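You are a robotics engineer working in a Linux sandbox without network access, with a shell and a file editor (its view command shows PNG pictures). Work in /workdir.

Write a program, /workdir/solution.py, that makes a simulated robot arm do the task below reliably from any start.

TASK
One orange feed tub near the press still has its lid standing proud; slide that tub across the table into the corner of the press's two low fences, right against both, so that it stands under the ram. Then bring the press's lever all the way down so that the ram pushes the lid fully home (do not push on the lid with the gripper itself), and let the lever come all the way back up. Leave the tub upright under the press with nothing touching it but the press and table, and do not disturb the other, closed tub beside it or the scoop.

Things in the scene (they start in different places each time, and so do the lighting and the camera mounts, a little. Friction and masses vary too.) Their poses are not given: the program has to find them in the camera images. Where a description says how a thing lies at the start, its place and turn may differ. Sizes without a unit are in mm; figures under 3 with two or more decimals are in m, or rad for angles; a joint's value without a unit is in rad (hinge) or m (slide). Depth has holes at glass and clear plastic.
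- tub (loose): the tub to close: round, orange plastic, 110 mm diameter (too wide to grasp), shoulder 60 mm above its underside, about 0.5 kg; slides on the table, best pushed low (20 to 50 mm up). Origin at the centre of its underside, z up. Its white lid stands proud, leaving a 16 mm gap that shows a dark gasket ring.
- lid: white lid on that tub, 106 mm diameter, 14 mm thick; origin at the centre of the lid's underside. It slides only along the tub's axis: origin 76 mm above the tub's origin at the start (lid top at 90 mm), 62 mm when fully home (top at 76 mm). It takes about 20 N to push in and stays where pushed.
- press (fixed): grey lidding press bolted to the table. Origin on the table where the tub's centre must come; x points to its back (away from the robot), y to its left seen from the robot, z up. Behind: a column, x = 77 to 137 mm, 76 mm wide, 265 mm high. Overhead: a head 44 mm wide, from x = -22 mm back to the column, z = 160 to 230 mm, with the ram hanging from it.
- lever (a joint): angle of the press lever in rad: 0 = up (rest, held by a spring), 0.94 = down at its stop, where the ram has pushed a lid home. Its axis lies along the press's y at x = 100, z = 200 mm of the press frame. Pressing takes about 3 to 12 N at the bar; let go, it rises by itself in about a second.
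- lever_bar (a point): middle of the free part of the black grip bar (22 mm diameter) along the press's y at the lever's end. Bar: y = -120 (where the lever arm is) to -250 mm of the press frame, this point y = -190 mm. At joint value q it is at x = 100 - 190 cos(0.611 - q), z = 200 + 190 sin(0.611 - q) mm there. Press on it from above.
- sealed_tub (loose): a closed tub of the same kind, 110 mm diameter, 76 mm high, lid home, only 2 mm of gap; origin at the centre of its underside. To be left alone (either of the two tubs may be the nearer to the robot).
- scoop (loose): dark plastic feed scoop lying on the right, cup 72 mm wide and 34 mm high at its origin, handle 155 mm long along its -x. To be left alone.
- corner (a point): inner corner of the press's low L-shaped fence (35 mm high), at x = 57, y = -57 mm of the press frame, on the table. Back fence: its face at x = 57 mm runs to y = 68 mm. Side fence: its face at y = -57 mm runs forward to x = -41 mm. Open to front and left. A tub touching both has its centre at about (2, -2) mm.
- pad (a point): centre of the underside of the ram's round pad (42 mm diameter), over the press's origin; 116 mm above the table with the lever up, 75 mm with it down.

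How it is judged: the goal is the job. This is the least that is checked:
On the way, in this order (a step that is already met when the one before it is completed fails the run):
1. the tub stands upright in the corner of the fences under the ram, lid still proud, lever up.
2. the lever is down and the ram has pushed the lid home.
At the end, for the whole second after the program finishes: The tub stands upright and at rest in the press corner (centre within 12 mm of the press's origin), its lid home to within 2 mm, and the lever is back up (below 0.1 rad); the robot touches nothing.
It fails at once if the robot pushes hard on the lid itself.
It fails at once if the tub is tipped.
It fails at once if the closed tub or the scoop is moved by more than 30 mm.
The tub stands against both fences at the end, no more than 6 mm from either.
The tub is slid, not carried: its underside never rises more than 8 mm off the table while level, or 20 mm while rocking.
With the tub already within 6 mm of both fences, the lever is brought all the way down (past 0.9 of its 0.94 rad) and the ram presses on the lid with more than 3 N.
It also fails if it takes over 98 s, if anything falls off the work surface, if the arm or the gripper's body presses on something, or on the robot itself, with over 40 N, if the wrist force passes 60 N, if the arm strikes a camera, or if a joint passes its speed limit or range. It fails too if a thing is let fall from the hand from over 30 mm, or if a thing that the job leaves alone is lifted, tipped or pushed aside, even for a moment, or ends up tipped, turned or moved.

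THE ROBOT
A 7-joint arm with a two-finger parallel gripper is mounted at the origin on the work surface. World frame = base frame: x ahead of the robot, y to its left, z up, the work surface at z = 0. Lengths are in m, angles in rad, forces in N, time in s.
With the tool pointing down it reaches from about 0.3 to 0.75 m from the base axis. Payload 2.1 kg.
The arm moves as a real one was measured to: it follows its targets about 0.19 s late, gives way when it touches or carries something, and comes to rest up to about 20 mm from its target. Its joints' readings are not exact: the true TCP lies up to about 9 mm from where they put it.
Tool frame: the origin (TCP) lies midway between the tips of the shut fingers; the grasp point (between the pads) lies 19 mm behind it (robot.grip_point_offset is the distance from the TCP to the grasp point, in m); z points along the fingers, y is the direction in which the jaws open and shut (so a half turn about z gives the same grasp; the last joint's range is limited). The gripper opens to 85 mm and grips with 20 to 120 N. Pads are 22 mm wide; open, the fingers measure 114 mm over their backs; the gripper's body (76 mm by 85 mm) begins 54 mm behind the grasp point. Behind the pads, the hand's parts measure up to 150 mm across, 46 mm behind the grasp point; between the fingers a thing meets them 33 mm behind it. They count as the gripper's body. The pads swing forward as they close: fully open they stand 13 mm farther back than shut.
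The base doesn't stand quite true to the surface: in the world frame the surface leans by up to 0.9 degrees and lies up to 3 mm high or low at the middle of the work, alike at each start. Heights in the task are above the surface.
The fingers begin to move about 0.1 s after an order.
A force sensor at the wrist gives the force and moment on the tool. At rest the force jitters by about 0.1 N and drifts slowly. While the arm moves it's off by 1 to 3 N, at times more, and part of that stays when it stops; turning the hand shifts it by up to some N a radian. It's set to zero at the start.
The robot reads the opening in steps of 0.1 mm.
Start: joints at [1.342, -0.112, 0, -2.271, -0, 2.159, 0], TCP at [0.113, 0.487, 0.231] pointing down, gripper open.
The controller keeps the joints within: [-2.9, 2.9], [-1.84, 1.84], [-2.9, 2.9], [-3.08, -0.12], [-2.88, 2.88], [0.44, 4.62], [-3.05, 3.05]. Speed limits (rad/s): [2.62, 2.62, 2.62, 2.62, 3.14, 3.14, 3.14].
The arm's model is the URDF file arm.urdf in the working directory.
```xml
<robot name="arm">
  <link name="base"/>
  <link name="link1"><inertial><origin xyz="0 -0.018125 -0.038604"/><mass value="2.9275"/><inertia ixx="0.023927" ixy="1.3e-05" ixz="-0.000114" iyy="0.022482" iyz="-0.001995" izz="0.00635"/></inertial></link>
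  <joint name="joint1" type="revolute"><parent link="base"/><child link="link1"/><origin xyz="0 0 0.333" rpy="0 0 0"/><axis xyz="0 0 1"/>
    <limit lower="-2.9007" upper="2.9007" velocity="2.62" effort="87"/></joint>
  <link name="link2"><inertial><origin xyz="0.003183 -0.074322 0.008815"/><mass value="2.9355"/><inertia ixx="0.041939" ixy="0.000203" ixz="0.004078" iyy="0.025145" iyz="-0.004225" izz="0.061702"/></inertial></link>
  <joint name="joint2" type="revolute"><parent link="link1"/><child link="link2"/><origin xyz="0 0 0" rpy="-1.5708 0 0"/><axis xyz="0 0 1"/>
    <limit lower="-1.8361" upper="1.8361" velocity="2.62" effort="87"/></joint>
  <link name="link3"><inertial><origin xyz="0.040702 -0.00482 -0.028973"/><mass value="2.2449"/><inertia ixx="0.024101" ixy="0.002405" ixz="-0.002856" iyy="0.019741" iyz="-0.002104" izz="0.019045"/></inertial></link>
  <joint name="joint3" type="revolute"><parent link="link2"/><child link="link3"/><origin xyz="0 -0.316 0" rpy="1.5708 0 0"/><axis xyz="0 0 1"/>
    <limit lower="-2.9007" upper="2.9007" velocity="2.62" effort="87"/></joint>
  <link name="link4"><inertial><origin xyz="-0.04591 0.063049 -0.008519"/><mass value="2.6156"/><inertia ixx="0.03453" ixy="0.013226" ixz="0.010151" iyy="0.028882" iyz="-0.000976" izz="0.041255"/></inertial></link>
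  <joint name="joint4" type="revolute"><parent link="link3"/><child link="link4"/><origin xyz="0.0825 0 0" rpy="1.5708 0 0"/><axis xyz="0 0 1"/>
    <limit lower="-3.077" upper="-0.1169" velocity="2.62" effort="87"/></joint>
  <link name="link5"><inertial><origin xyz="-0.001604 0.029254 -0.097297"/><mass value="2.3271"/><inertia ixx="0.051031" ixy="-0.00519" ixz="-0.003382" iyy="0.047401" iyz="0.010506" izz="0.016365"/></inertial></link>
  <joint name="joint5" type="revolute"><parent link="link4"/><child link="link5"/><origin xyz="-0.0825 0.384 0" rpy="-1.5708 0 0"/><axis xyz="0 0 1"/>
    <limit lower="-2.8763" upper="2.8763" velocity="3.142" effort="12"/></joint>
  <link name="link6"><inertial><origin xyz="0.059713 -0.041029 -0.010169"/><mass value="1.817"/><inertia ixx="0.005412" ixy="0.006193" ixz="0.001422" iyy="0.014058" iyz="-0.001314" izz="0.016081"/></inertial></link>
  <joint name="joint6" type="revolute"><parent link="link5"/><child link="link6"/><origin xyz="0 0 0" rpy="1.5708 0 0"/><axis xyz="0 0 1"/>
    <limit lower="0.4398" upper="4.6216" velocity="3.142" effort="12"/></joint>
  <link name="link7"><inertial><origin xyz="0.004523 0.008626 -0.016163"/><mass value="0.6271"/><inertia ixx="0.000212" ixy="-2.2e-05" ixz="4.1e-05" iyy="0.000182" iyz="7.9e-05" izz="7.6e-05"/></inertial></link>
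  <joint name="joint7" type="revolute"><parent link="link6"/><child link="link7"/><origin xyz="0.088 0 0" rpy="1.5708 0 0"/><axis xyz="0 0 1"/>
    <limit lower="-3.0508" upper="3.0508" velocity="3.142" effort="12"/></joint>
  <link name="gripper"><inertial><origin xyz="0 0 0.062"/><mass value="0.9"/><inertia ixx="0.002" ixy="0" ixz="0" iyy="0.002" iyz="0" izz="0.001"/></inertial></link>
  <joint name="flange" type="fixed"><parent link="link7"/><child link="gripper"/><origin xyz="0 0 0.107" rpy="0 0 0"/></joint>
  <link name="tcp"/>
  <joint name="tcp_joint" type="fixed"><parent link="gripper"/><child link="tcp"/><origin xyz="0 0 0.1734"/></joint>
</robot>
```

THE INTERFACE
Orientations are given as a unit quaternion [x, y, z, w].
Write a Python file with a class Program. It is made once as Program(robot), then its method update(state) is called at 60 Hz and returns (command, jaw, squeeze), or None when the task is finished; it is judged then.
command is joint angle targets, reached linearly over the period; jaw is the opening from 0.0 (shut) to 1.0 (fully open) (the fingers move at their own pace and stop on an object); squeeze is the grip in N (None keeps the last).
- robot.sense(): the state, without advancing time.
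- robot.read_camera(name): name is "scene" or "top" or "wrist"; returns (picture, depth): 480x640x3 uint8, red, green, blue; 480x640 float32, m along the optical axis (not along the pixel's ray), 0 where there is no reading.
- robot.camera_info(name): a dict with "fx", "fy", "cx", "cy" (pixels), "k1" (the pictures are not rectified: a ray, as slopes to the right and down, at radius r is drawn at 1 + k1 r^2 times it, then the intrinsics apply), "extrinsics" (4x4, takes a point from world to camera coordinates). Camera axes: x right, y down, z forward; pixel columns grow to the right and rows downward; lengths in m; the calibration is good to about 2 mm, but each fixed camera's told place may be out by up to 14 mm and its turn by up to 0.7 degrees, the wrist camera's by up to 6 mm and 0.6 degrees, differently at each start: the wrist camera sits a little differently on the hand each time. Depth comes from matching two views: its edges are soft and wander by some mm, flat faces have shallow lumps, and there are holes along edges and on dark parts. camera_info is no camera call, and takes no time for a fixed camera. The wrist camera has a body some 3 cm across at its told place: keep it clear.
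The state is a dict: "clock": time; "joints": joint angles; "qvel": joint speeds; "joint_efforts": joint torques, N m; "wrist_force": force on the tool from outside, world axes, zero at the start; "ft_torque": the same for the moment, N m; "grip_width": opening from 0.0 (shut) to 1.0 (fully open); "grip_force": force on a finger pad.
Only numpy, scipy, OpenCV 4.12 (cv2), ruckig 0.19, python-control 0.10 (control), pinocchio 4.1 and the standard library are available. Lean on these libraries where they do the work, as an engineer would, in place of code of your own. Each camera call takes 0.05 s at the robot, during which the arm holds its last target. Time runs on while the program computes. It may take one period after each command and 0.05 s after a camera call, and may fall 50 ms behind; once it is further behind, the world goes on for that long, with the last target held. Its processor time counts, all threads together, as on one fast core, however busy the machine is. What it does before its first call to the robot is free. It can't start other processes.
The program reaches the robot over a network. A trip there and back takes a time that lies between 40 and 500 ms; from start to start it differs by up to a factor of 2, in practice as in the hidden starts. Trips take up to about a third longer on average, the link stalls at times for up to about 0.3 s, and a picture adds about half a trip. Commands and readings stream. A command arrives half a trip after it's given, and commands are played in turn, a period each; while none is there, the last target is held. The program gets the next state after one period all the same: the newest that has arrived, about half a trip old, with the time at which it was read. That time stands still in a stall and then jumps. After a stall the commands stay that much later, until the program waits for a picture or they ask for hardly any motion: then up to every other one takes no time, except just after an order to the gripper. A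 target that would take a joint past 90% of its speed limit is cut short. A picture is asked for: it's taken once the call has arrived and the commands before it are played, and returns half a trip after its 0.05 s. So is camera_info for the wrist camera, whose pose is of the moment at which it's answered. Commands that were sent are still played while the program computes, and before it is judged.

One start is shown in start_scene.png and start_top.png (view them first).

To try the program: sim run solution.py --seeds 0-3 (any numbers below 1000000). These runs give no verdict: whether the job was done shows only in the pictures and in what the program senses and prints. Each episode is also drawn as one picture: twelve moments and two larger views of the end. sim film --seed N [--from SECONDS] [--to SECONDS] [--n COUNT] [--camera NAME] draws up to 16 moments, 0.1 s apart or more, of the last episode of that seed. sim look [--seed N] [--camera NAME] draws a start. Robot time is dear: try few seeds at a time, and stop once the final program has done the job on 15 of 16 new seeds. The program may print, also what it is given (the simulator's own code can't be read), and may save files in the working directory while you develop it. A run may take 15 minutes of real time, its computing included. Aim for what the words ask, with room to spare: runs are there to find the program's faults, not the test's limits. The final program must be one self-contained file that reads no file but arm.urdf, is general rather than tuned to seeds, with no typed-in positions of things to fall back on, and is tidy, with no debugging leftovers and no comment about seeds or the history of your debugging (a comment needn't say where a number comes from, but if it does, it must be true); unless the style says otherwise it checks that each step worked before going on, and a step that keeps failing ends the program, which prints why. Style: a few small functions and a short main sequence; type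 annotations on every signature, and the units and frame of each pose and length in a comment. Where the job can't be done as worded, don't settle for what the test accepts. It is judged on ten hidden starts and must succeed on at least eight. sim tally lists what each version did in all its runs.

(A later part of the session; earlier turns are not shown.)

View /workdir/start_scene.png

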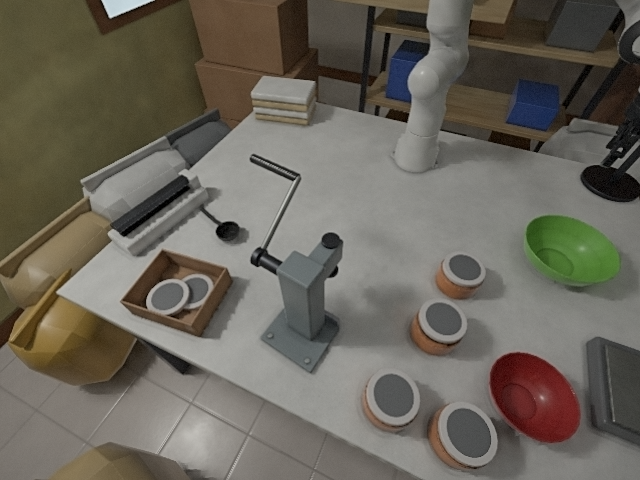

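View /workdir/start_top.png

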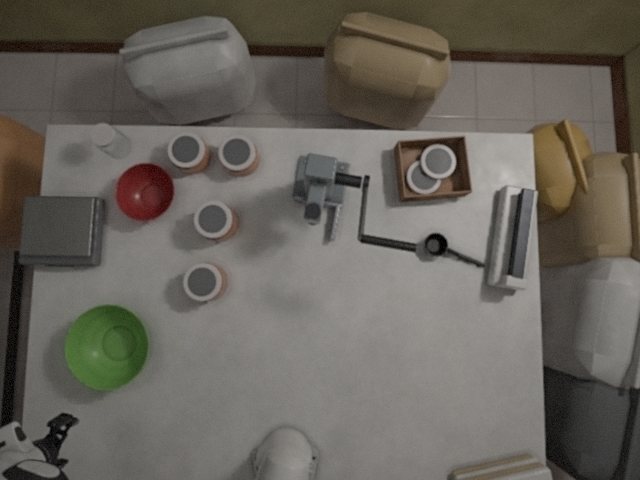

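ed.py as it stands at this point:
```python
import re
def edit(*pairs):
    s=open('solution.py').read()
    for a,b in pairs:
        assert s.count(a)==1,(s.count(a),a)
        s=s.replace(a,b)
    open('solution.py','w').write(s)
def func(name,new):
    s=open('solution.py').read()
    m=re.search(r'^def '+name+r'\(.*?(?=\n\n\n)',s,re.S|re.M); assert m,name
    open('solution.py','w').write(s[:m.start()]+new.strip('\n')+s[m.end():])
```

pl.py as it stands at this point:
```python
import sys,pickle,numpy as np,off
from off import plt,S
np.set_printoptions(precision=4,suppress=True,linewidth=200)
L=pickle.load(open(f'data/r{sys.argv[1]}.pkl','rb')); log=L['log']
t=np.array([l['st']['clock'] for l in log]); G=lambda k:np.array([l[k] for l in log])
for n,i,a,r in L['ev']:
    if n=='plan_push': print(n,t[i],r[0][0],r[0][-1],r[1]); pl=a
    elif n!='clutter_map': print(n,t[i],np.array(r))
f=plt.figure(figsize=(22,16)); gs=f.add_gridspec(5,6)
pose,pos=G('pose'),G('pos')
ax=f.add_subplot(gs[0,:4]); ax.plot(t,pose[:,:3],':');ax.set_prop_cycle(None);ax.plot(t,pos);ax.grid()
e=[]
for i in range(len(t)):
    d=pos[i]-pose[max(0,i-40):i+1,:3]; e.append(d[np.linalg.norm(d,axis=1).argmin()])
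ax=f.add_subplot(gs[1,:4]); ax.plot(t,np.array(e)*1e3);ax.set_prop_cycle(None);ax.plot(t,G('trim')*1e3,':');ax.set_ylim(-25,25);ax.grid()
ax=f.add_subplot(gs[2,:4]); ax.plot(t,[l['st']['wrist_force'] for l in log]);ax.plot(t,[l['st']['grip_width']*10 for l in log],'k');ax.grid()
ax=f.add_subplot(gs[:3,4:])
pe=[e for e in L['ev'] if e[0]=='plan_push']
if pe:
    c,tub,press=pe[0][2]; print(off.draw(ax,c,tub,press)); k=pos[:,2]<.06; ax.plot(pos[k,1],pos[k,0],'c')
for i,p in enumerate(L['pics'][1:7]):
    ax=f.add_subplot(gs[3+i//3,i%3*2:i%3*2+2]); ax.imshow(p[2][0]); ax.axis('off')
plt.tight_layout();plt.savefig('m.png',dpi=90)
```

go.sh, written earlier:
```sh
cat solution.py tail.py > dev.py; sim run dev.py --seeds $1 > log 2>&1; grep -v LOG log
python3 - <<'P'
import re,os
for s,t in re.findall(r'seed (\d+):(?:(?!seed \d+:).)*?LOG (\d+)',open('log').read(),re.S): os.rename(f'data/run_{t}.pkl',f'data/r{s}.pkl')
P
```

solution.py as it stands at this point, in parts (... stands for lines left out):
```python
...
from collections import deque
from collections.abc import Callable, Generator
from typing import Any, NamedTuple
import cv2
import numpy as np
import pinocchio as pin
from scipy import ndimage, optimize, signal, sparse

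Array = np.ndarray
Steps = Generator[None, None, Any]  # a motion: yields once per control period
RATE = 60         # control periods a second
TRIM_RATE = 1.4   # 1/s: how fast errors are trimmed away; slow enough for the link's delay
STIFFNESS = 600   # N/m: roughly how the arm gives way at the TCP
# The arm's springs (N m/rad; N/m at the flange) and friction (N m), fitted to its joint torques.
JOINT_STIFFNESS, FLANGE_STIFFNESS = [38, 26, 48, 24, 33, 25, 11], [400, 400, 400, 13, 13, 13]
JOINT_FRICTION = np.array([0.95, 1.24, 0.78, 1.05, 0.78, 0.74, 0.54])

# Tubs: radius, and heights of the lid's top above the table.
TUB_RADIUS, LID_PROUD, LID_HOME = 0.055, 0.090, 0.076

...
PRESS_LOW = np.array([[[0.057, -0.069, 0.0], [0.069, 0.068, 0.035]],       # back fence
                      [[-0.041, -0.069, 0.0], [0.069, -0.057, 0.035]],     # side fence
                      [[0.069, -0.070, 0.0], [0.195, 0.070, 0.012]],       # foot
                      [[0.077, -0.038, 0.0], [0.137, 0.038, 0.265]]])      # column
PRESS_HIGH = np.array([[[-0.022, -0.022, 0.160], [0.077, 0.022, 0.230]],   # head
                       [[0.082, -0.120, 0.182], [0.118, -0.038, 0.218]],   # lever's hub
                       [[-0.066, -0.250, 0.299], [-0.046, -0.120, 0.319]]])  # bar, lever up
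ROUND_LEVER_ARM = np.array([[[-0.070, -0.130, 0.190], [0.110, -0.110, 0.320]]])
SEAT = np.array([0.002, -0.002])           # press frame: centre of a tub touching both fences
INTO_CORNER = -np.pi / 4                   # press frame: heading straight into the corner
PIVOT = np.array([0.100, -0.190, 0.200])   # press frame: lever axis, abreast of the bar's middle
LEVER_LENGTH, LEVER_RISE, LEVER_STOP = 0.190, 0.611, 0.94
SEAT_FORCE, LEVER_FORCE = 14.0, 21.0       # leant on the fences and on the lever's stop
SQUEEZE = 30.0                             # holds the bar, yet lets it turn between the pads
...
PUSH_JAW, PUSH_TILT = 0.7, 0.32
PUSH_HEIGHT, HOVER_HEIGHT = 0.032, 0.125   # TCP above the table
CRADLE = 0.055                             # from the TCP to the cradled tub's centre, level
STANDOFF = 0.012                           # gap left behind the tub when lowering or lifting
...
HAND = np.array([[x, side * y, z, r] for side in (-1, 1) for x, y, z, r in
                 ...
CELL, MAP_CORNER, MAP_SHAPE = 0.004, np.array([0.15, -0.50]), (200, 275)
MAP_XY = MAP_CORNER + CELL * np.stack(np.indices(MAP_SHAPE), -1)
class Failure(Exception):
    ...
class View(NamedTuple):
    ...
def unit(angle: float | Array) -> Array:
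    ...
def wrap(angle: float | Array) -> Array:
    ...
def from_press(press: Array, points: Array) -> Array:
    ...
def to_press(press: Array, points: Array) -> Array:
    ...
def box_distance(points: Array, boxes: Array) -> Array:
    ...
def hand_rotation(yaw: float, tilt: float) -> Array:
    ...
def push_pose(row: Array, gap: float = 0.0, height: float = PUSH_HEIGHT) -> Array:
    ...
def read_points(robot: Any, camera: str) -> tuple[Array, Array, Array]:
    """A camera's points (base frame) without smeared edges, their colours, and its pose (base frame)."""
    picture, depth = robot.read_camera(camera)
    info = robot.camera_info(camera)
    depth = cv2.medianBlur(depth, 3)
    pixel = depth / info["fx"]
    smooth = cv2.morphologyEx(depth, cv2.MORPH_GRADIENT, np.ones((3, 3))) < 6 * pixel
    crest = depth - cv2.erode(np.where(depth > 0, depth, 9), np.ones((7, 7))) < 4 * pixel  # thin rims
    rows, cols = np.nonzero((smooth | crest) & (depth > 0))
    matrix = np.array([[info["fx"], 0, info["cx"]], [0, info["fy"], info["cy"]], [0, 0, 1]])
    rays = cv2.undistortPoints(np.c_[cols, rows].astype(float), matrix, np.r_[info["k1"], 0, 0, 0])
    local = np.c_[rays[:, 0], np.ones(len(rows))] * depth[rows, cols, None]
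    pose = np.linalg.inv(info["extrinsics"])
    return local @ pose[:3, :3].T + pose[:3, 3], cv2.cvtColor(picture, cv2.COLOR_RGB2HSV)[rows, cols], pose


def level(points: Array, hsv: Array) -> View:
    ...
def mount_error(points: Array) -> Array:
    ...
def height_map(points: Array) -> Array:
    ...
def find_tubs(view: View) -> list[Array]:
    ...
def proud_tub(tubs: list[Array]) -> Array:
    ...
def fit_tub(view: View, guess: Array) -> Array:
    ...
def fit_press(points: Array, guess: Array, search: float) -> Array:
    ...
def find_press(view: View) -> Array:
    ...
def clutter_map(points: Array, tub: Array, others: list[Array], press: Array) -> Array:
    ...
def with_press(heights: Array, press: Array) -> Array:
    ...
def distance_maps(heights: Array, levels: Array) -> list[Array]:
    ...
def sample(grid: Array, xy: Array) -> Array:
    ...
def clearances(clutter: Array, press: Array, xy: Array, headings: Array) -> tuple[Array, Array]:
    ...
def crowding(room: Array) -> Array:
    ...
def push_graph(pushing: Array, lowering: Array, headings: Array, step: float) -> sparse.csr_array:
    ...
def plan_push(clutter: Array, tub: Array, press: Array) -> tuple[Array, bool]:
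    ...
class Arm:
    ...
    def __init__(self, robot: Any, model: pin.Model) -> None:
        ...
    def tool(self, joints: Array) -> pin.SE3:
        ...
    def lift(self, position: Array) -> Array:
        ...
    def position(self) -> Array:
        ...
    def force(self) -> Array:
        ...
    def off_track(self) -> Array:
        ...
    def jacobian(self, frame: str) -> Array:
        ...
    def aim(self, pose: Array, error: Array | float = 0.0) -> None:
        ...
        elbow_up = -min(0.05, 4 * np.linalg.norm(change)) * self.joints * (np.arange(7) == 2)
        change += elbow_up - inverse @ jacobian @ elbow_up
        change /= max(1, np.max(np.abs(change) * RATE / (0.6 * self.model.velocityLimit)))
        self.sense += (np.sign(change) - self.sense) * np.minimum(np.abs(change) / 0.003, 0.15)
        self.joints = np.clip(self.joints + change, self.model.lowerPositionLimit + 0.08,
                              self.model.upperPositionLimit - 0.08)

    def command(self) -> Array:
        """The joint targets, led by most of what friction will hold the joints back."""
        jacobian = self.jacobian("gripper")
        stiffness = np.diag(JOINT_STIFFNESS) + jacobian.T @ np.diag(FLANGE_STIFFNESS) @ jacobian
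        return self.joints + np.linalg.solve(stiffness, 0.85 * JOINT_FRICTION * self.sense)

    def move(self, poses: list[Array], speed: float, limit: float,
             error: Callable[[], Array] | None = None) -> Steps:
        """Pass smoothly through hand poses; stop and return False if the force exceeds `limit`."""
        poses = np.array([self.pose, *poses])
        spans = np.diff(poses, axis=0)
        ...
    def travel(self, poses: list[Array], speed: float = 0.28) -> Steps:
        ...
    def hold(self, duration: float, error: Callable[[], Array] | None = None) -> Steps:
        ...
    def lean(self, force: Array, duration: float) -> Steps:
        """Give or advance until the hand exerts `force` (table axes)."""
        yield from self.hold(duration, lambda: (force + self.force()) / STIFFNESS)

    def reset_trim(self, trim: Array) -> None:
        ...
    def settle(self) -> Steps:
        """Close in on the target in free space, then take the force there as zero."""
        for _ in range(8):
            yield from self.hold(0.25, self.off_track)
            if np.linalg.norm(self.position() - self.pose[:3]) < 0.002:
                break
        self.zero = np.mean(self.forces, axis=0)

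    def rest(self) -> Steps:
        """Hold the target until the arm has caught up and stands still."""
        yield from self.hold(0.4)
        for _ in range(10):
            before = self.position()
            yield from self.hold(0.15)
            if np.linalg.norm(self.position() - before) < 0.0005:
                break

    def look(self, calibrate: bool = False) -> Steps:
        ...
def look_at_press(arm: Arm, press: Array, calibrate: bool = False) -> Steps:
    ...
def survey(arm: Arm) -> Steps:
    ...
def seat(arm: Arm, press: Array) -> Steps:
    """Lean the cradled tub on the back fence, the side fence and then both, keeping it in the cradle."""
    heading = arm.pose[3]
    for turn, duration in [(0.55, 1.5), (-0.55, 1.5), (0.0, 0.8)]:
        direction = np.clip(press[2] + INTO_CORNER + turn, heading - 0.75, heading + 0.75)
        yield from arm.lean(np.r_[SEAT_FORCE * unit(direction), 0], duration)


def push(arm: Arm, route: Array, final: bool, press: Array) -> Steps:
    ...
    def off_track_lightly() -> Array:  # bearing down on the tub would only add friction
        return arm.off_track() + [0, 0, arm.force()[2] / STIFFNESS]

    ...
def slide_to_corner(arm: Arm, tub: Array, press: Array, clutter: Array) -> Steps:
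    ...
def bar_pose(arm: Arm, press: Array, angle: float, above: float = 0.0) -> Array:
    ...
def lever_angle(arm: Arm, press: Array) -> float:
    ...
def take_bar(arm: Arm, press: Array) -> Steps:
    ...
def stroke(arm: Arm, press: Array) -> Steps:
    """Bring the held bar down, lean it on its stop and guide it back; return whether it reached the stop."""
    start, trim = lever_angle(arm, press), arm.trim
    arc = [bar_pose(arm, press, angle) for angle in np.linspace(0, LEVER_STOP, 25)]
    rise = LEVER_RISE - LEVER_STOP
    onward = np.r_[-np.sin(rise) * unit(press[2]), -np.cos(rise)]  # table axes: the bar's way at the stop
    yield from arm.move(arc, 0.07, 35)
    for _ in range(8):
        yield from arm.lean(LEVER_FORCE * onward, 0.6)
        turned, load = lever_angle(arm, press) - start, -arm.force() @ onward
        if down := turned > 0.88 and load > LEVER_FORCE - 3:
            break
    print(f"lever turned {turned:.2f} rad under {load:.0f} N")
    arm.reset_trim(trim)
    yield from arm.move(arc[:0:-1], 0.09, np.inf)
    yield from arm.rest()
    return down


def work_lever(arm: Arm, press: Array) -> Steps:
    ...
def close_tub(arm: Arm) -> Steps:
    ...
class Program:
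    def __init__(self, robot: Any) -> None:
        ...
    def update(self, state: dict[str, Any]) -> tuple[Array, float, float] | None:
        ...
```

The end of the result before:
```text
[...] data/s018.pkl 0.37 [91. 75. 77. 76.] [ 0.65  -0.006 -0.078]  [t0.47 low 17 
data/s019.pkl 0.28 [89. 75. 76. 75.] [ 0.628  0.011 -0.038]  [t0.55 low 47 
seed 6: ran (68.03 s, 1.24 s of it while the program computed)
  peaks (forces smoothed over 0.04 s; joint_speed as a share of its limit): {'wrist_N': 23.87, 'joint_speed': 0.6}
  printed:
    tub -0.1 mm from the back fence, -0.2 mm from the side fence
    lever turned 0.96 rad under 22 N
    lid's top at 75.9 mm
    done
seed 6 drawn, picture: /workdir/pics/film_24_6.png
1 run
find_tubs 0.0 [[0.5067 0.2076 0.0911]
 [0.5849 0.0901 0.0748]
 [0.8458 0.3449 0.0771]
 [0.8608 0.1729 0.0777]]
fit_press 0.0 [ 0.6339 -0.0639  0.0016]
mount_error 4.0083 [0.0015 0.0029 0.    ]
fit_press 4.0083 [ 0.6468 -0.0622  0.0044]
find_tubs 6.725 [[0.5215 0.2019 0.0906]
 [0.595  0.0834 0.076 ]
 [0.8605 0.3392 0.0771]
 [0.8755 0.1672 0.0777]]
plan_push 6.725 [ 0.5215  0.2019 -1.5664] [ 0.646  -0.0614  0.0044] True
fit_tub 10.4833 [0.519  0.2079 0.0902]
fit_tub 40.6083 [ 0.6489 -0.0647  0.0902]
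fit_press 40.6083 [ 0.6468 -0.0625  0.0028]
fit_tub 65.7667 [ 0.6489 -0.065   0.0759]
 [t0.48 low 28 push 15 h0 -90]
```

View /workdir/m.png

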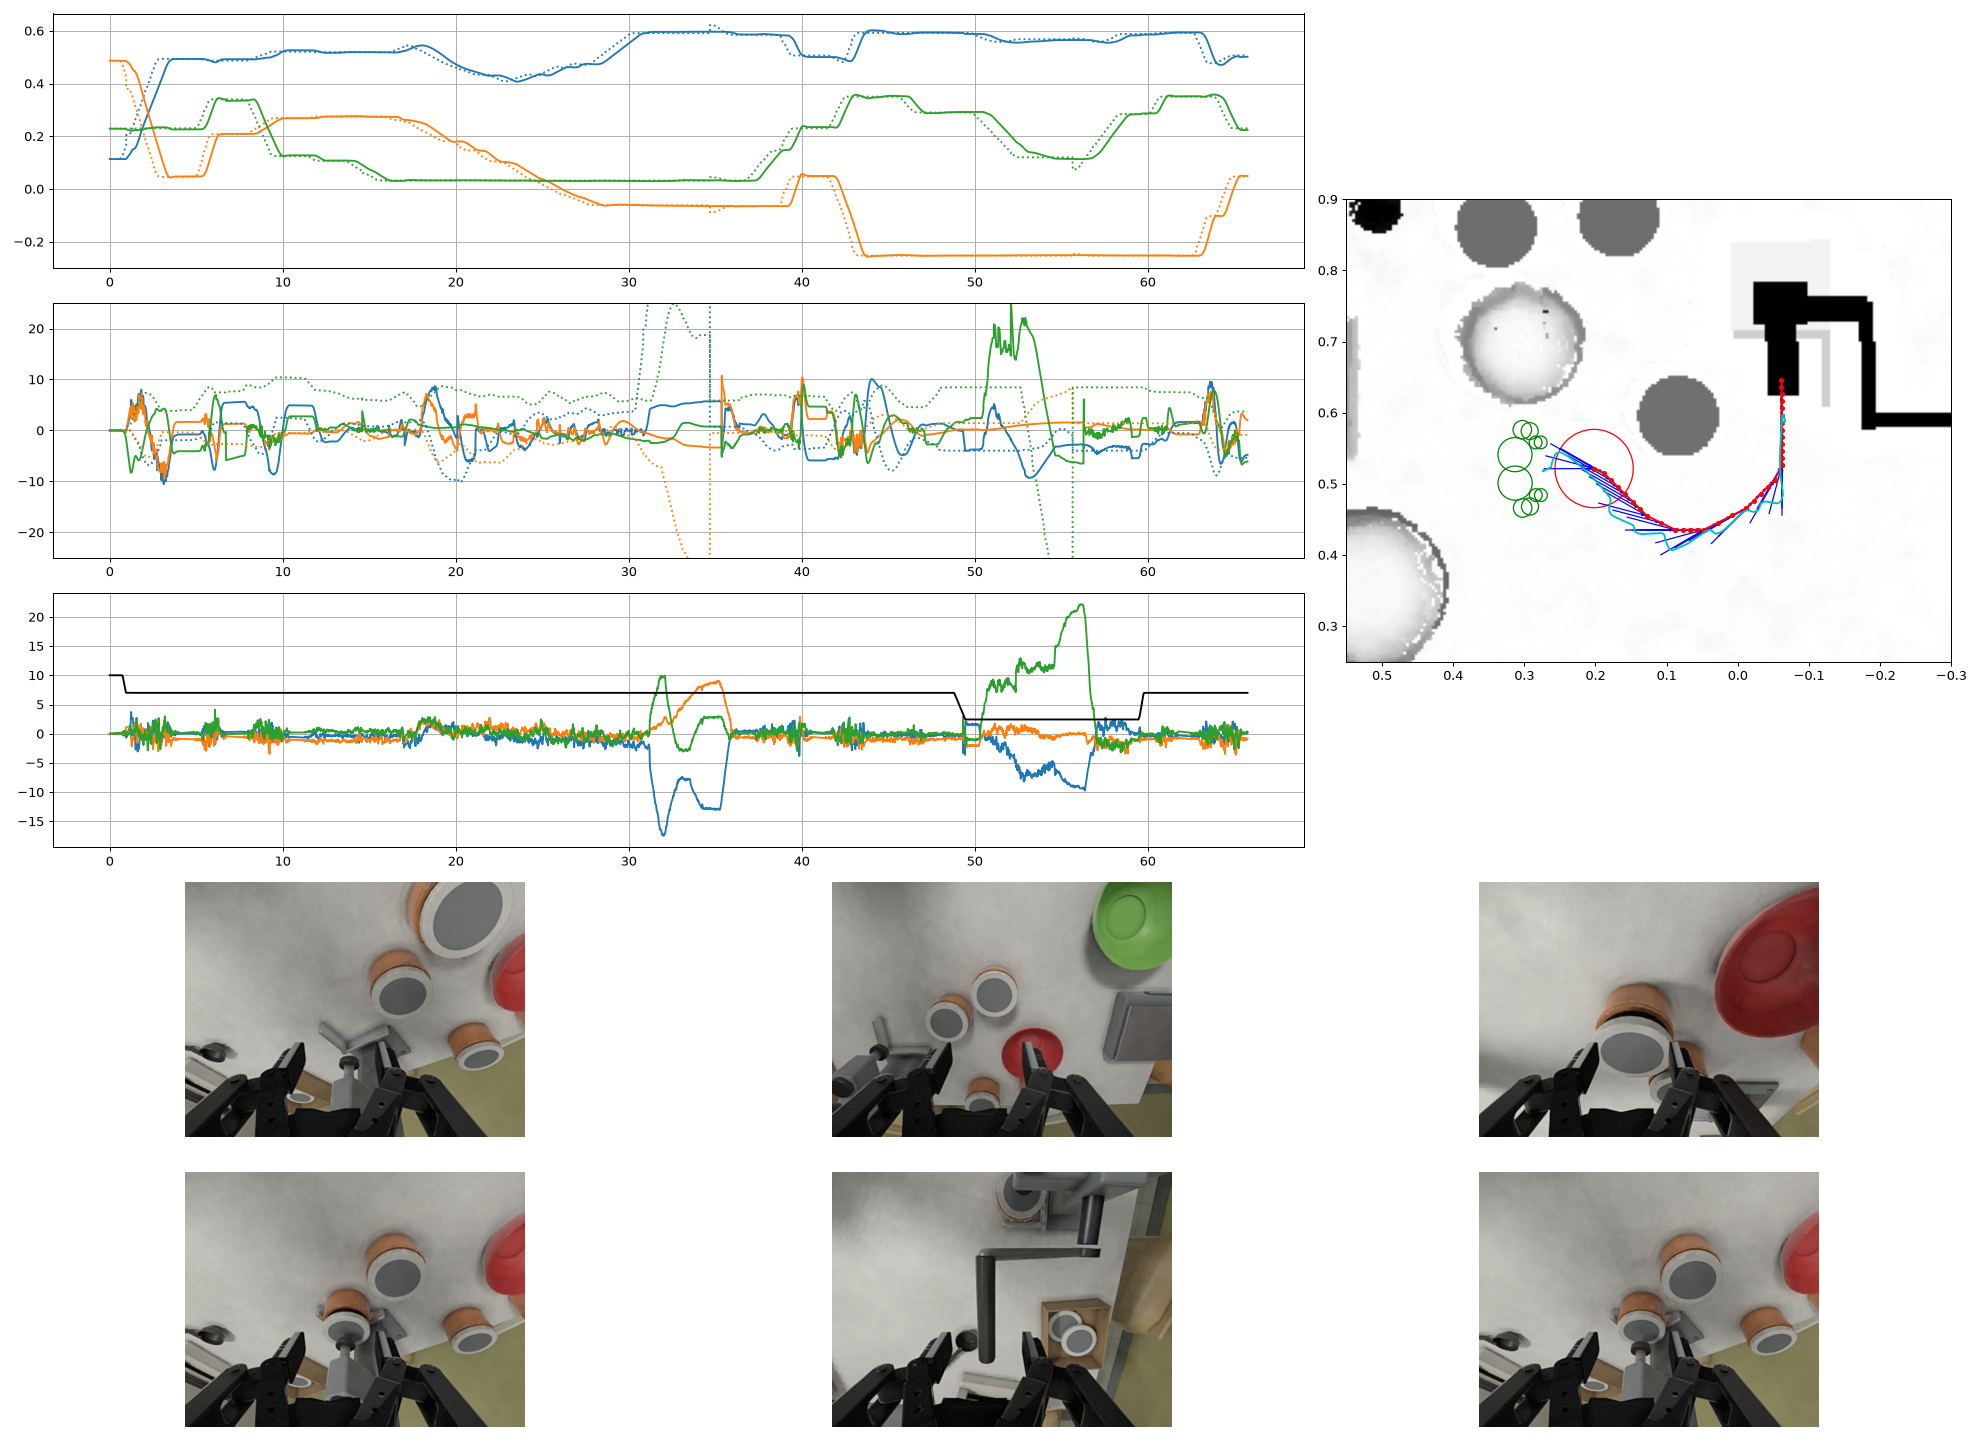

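```bash
cd /workdir; export OMP_NUM_THREADS=1 OPENBLAS_NUM_THREADS=1
python3 - <<'E'
from ed import *
edit(('''STIFFNESS = 600   # N/m: roughly how the arm gives way at the TCP
''',''),
('''    def command(self) -> Array:
        """The joint targets, led by most of what friction will hold the joints back."""
        jacobian = self.jacobian("gripper")
        stiffness = np.diag(JOINT_STIFFNESS) + jacobian.T @ np.diag(FLANGE_STIFFNESS) @ jacobian
        return self.joints + np.linalg.solve(stiffness, 0.85 * JOINT_FRICTION * self.sense)
''','''    def deflection(self, torques: Array) -> Array:
        """How far the joints give way to torques."""
        jacobian = self.jacobian("gripper")
        springs = np.diag(JOINT_STIFFNESS) + jacobian.T @ np.diag(FLANGE_STIFFNESS) @ jacobian
        return np.linalg.solve(springs, torques)

    def give(self, force: Array) -> Array:
        """How far the TCP gives way to a force, both in table axes."""
        jacobian = self.jacobian("tcp")[:3]
        return jacobian @ self.deflection(jacobian.T @ force)

    def command(self) -> Array:
        """The joint targets, led by most of what friction will hold the joints back."""
        return self.joints + self.deflection(0.85 * JOINT_FRICTION * self.sense)
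'''),
('lambda: (force + self.force()) / STIFFNESS)','lambda: self.give(force + self.force()))'),
('[0, 0, arm.force()[2] / STIFFNESS]','arm.give(arm.force() * [0, 0, 1])'),
('SEAT_FORCE * unit(direction), 0]','SEAT_FORCE * unit(direction), -1.0]'),
('''    crest = depth - cv2.erode(np.where(depth > 0, depth, 9), np.ones((7, 7))) < 4 * pixel  # thin rims
    rows, cols = np.nonzero((smooth | crest) & (depth > 0))
''','''    filled = np.where(depth > 0, depth, 9)
    crest = filled - cv2.erode(filled, np.ones((7, 7))) < 4 * pixel  # keeps thin rims
    fringe = filled - cv2.erode(filled, np.ones((15, 15))) > 0.12    # beside something much nearer
    rows, cols = np.nonzero((smooth | crest) & ~fringe & (depth > 0))
'''),
('''        yield from arm.lean(LEVER_FORCE * onward, 0.6)
        turned, load = lever_angle(arm, press) - start, -arm.force() @ onward
        if down := turned > 0.88 and load > LEVER_FORCE - 3:
''','''        before = lever_angle(arm, press) - start
        yield from arm.lean(LEVER_FORCE * onward, 0.6)
        turned, load = lever_angle(arm, press) - start, -arm.force() @ onward
        if down := turned > 0.88 and turned - before < 0.015 and load > LEVER_FORCE - 3:
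'''),('for _ in range(8):\n        before = lever','for _ in range(10):\n        before = lever'),
('self.pose[:3]) < 0.002:','self.pose[:3]) < 0.0025:'))
E
bash go.sh 1-2;  bash go.sh 11-12; python3 pl.py 1
```

View /workdir/m.png

```text
seed 1: ran (84.9 s, 1.7 s of it while the program computed)
  peaks (forces smoothed over 0.04 s; joint_speed as a share of its limit): {'wrist_N': 20.2, 'joint_speed': 0.6}
  printed:
    tub -0.4 mm from the back fence, 0.5 mm from the side fence
    lever turned 0.96 rad under 20 N
    lid's top at 75.9 mm
    done
seed 2: ran (65.04 s, 1.17 s of it while the program computed)
  peaks (forces smoothed over 0.04 s; joint_speed as a share of its limit): {'wrist_N': 20.68, 'joint_speed': 0.52}
  printed:
    tub -0.3 mm from the back fence, -0.5 mm from the side fence
    lever turned 0.96 rad under 20 N
    lid's top at 75.9 mm
    done
seed 1 drawn, picture: /workdir/pics/film_26_1.png
seed 2 drawn, picture: /workdir/pics/film_26_2.png
2 run
seed 11: ran (72.73 s, 1.61 s of it while the program computed)
  peaks (forces smoothed over 0.04 s; joint_speed as a share of its limit): {'wrist_N': 21.86, 'joint_speed': 0.59}
  printed:
    tub -0.6 mm from the back fence, 1.0 mm from the side fence
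    lever turned 0.94 rad under 22 N
    lid's top at 76.4 mm
    done
seed 12: ran (57.48 s, 1.23 s of it while the program computed)
  peaks (forces smoothed over 0.04 s; joint_speed as a share of its limit): {'wrist_N': 22.17, 'joint_speed': 0.6}
  printed:
    tub -0.5 mm from the back fence, 0.7 mm from the side fence
    lever turned 0.97 rad under 22 N
    lid's top at 76.2 mm
    done
seed 11 drawn, picture: /workdir/pics/film_28_11.png
seed 12 drawn, picture: /workdir/pics/film_28_12.png
2 run
find_tubs 0.0 [[0.5102 0.173  0.0734]
 [0.5927 0.2865 0.0879]
 [0.7333 0.241  0.0769]
 [0.8592 0.3041 0.0759]]
fit_press 0.0 [0.5916 0.0271 0.082 ]
mount_error 3.35 [-0.001  -0.0029  0.    ]
fit_press 3.35 [0.6092 0.0028 0.1261]
find_tubs 6.4083 [[0.5363 0.1434 0.0764]
 [0.6146 0.2573 0.0905]
 [0.7536 0.2106 0.0763]
 [0.882  0.271  0.0762]]
plan_push 6.4083 [0.6146 0.2573 2.7441] [0.4899 0.301  3.0059] False
fit_tub 11.2917 [0.6103 0.262  0.0904]
fit_tub 24.0167 [0.4993 0.298  0.0903]
plan_push 24.0167 [ 0.4993  0.298  -1.9683] [0.6083 0.0036 0.1261] True
fit_tub 30.4667 [0.5001 0.2987 0.0904]
fit_tub 59.6167 [0.6115 0.0021 0.09  ]
fit_press 59.6167 [0.6089 0.0033 0.125 ]
fit_tub 82.6167 [0.6114 0.0011 0.0759]
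 [t0.51 low 6 push 15 h0 157] [t0.48 low 32 push 15 h0 -113]
```

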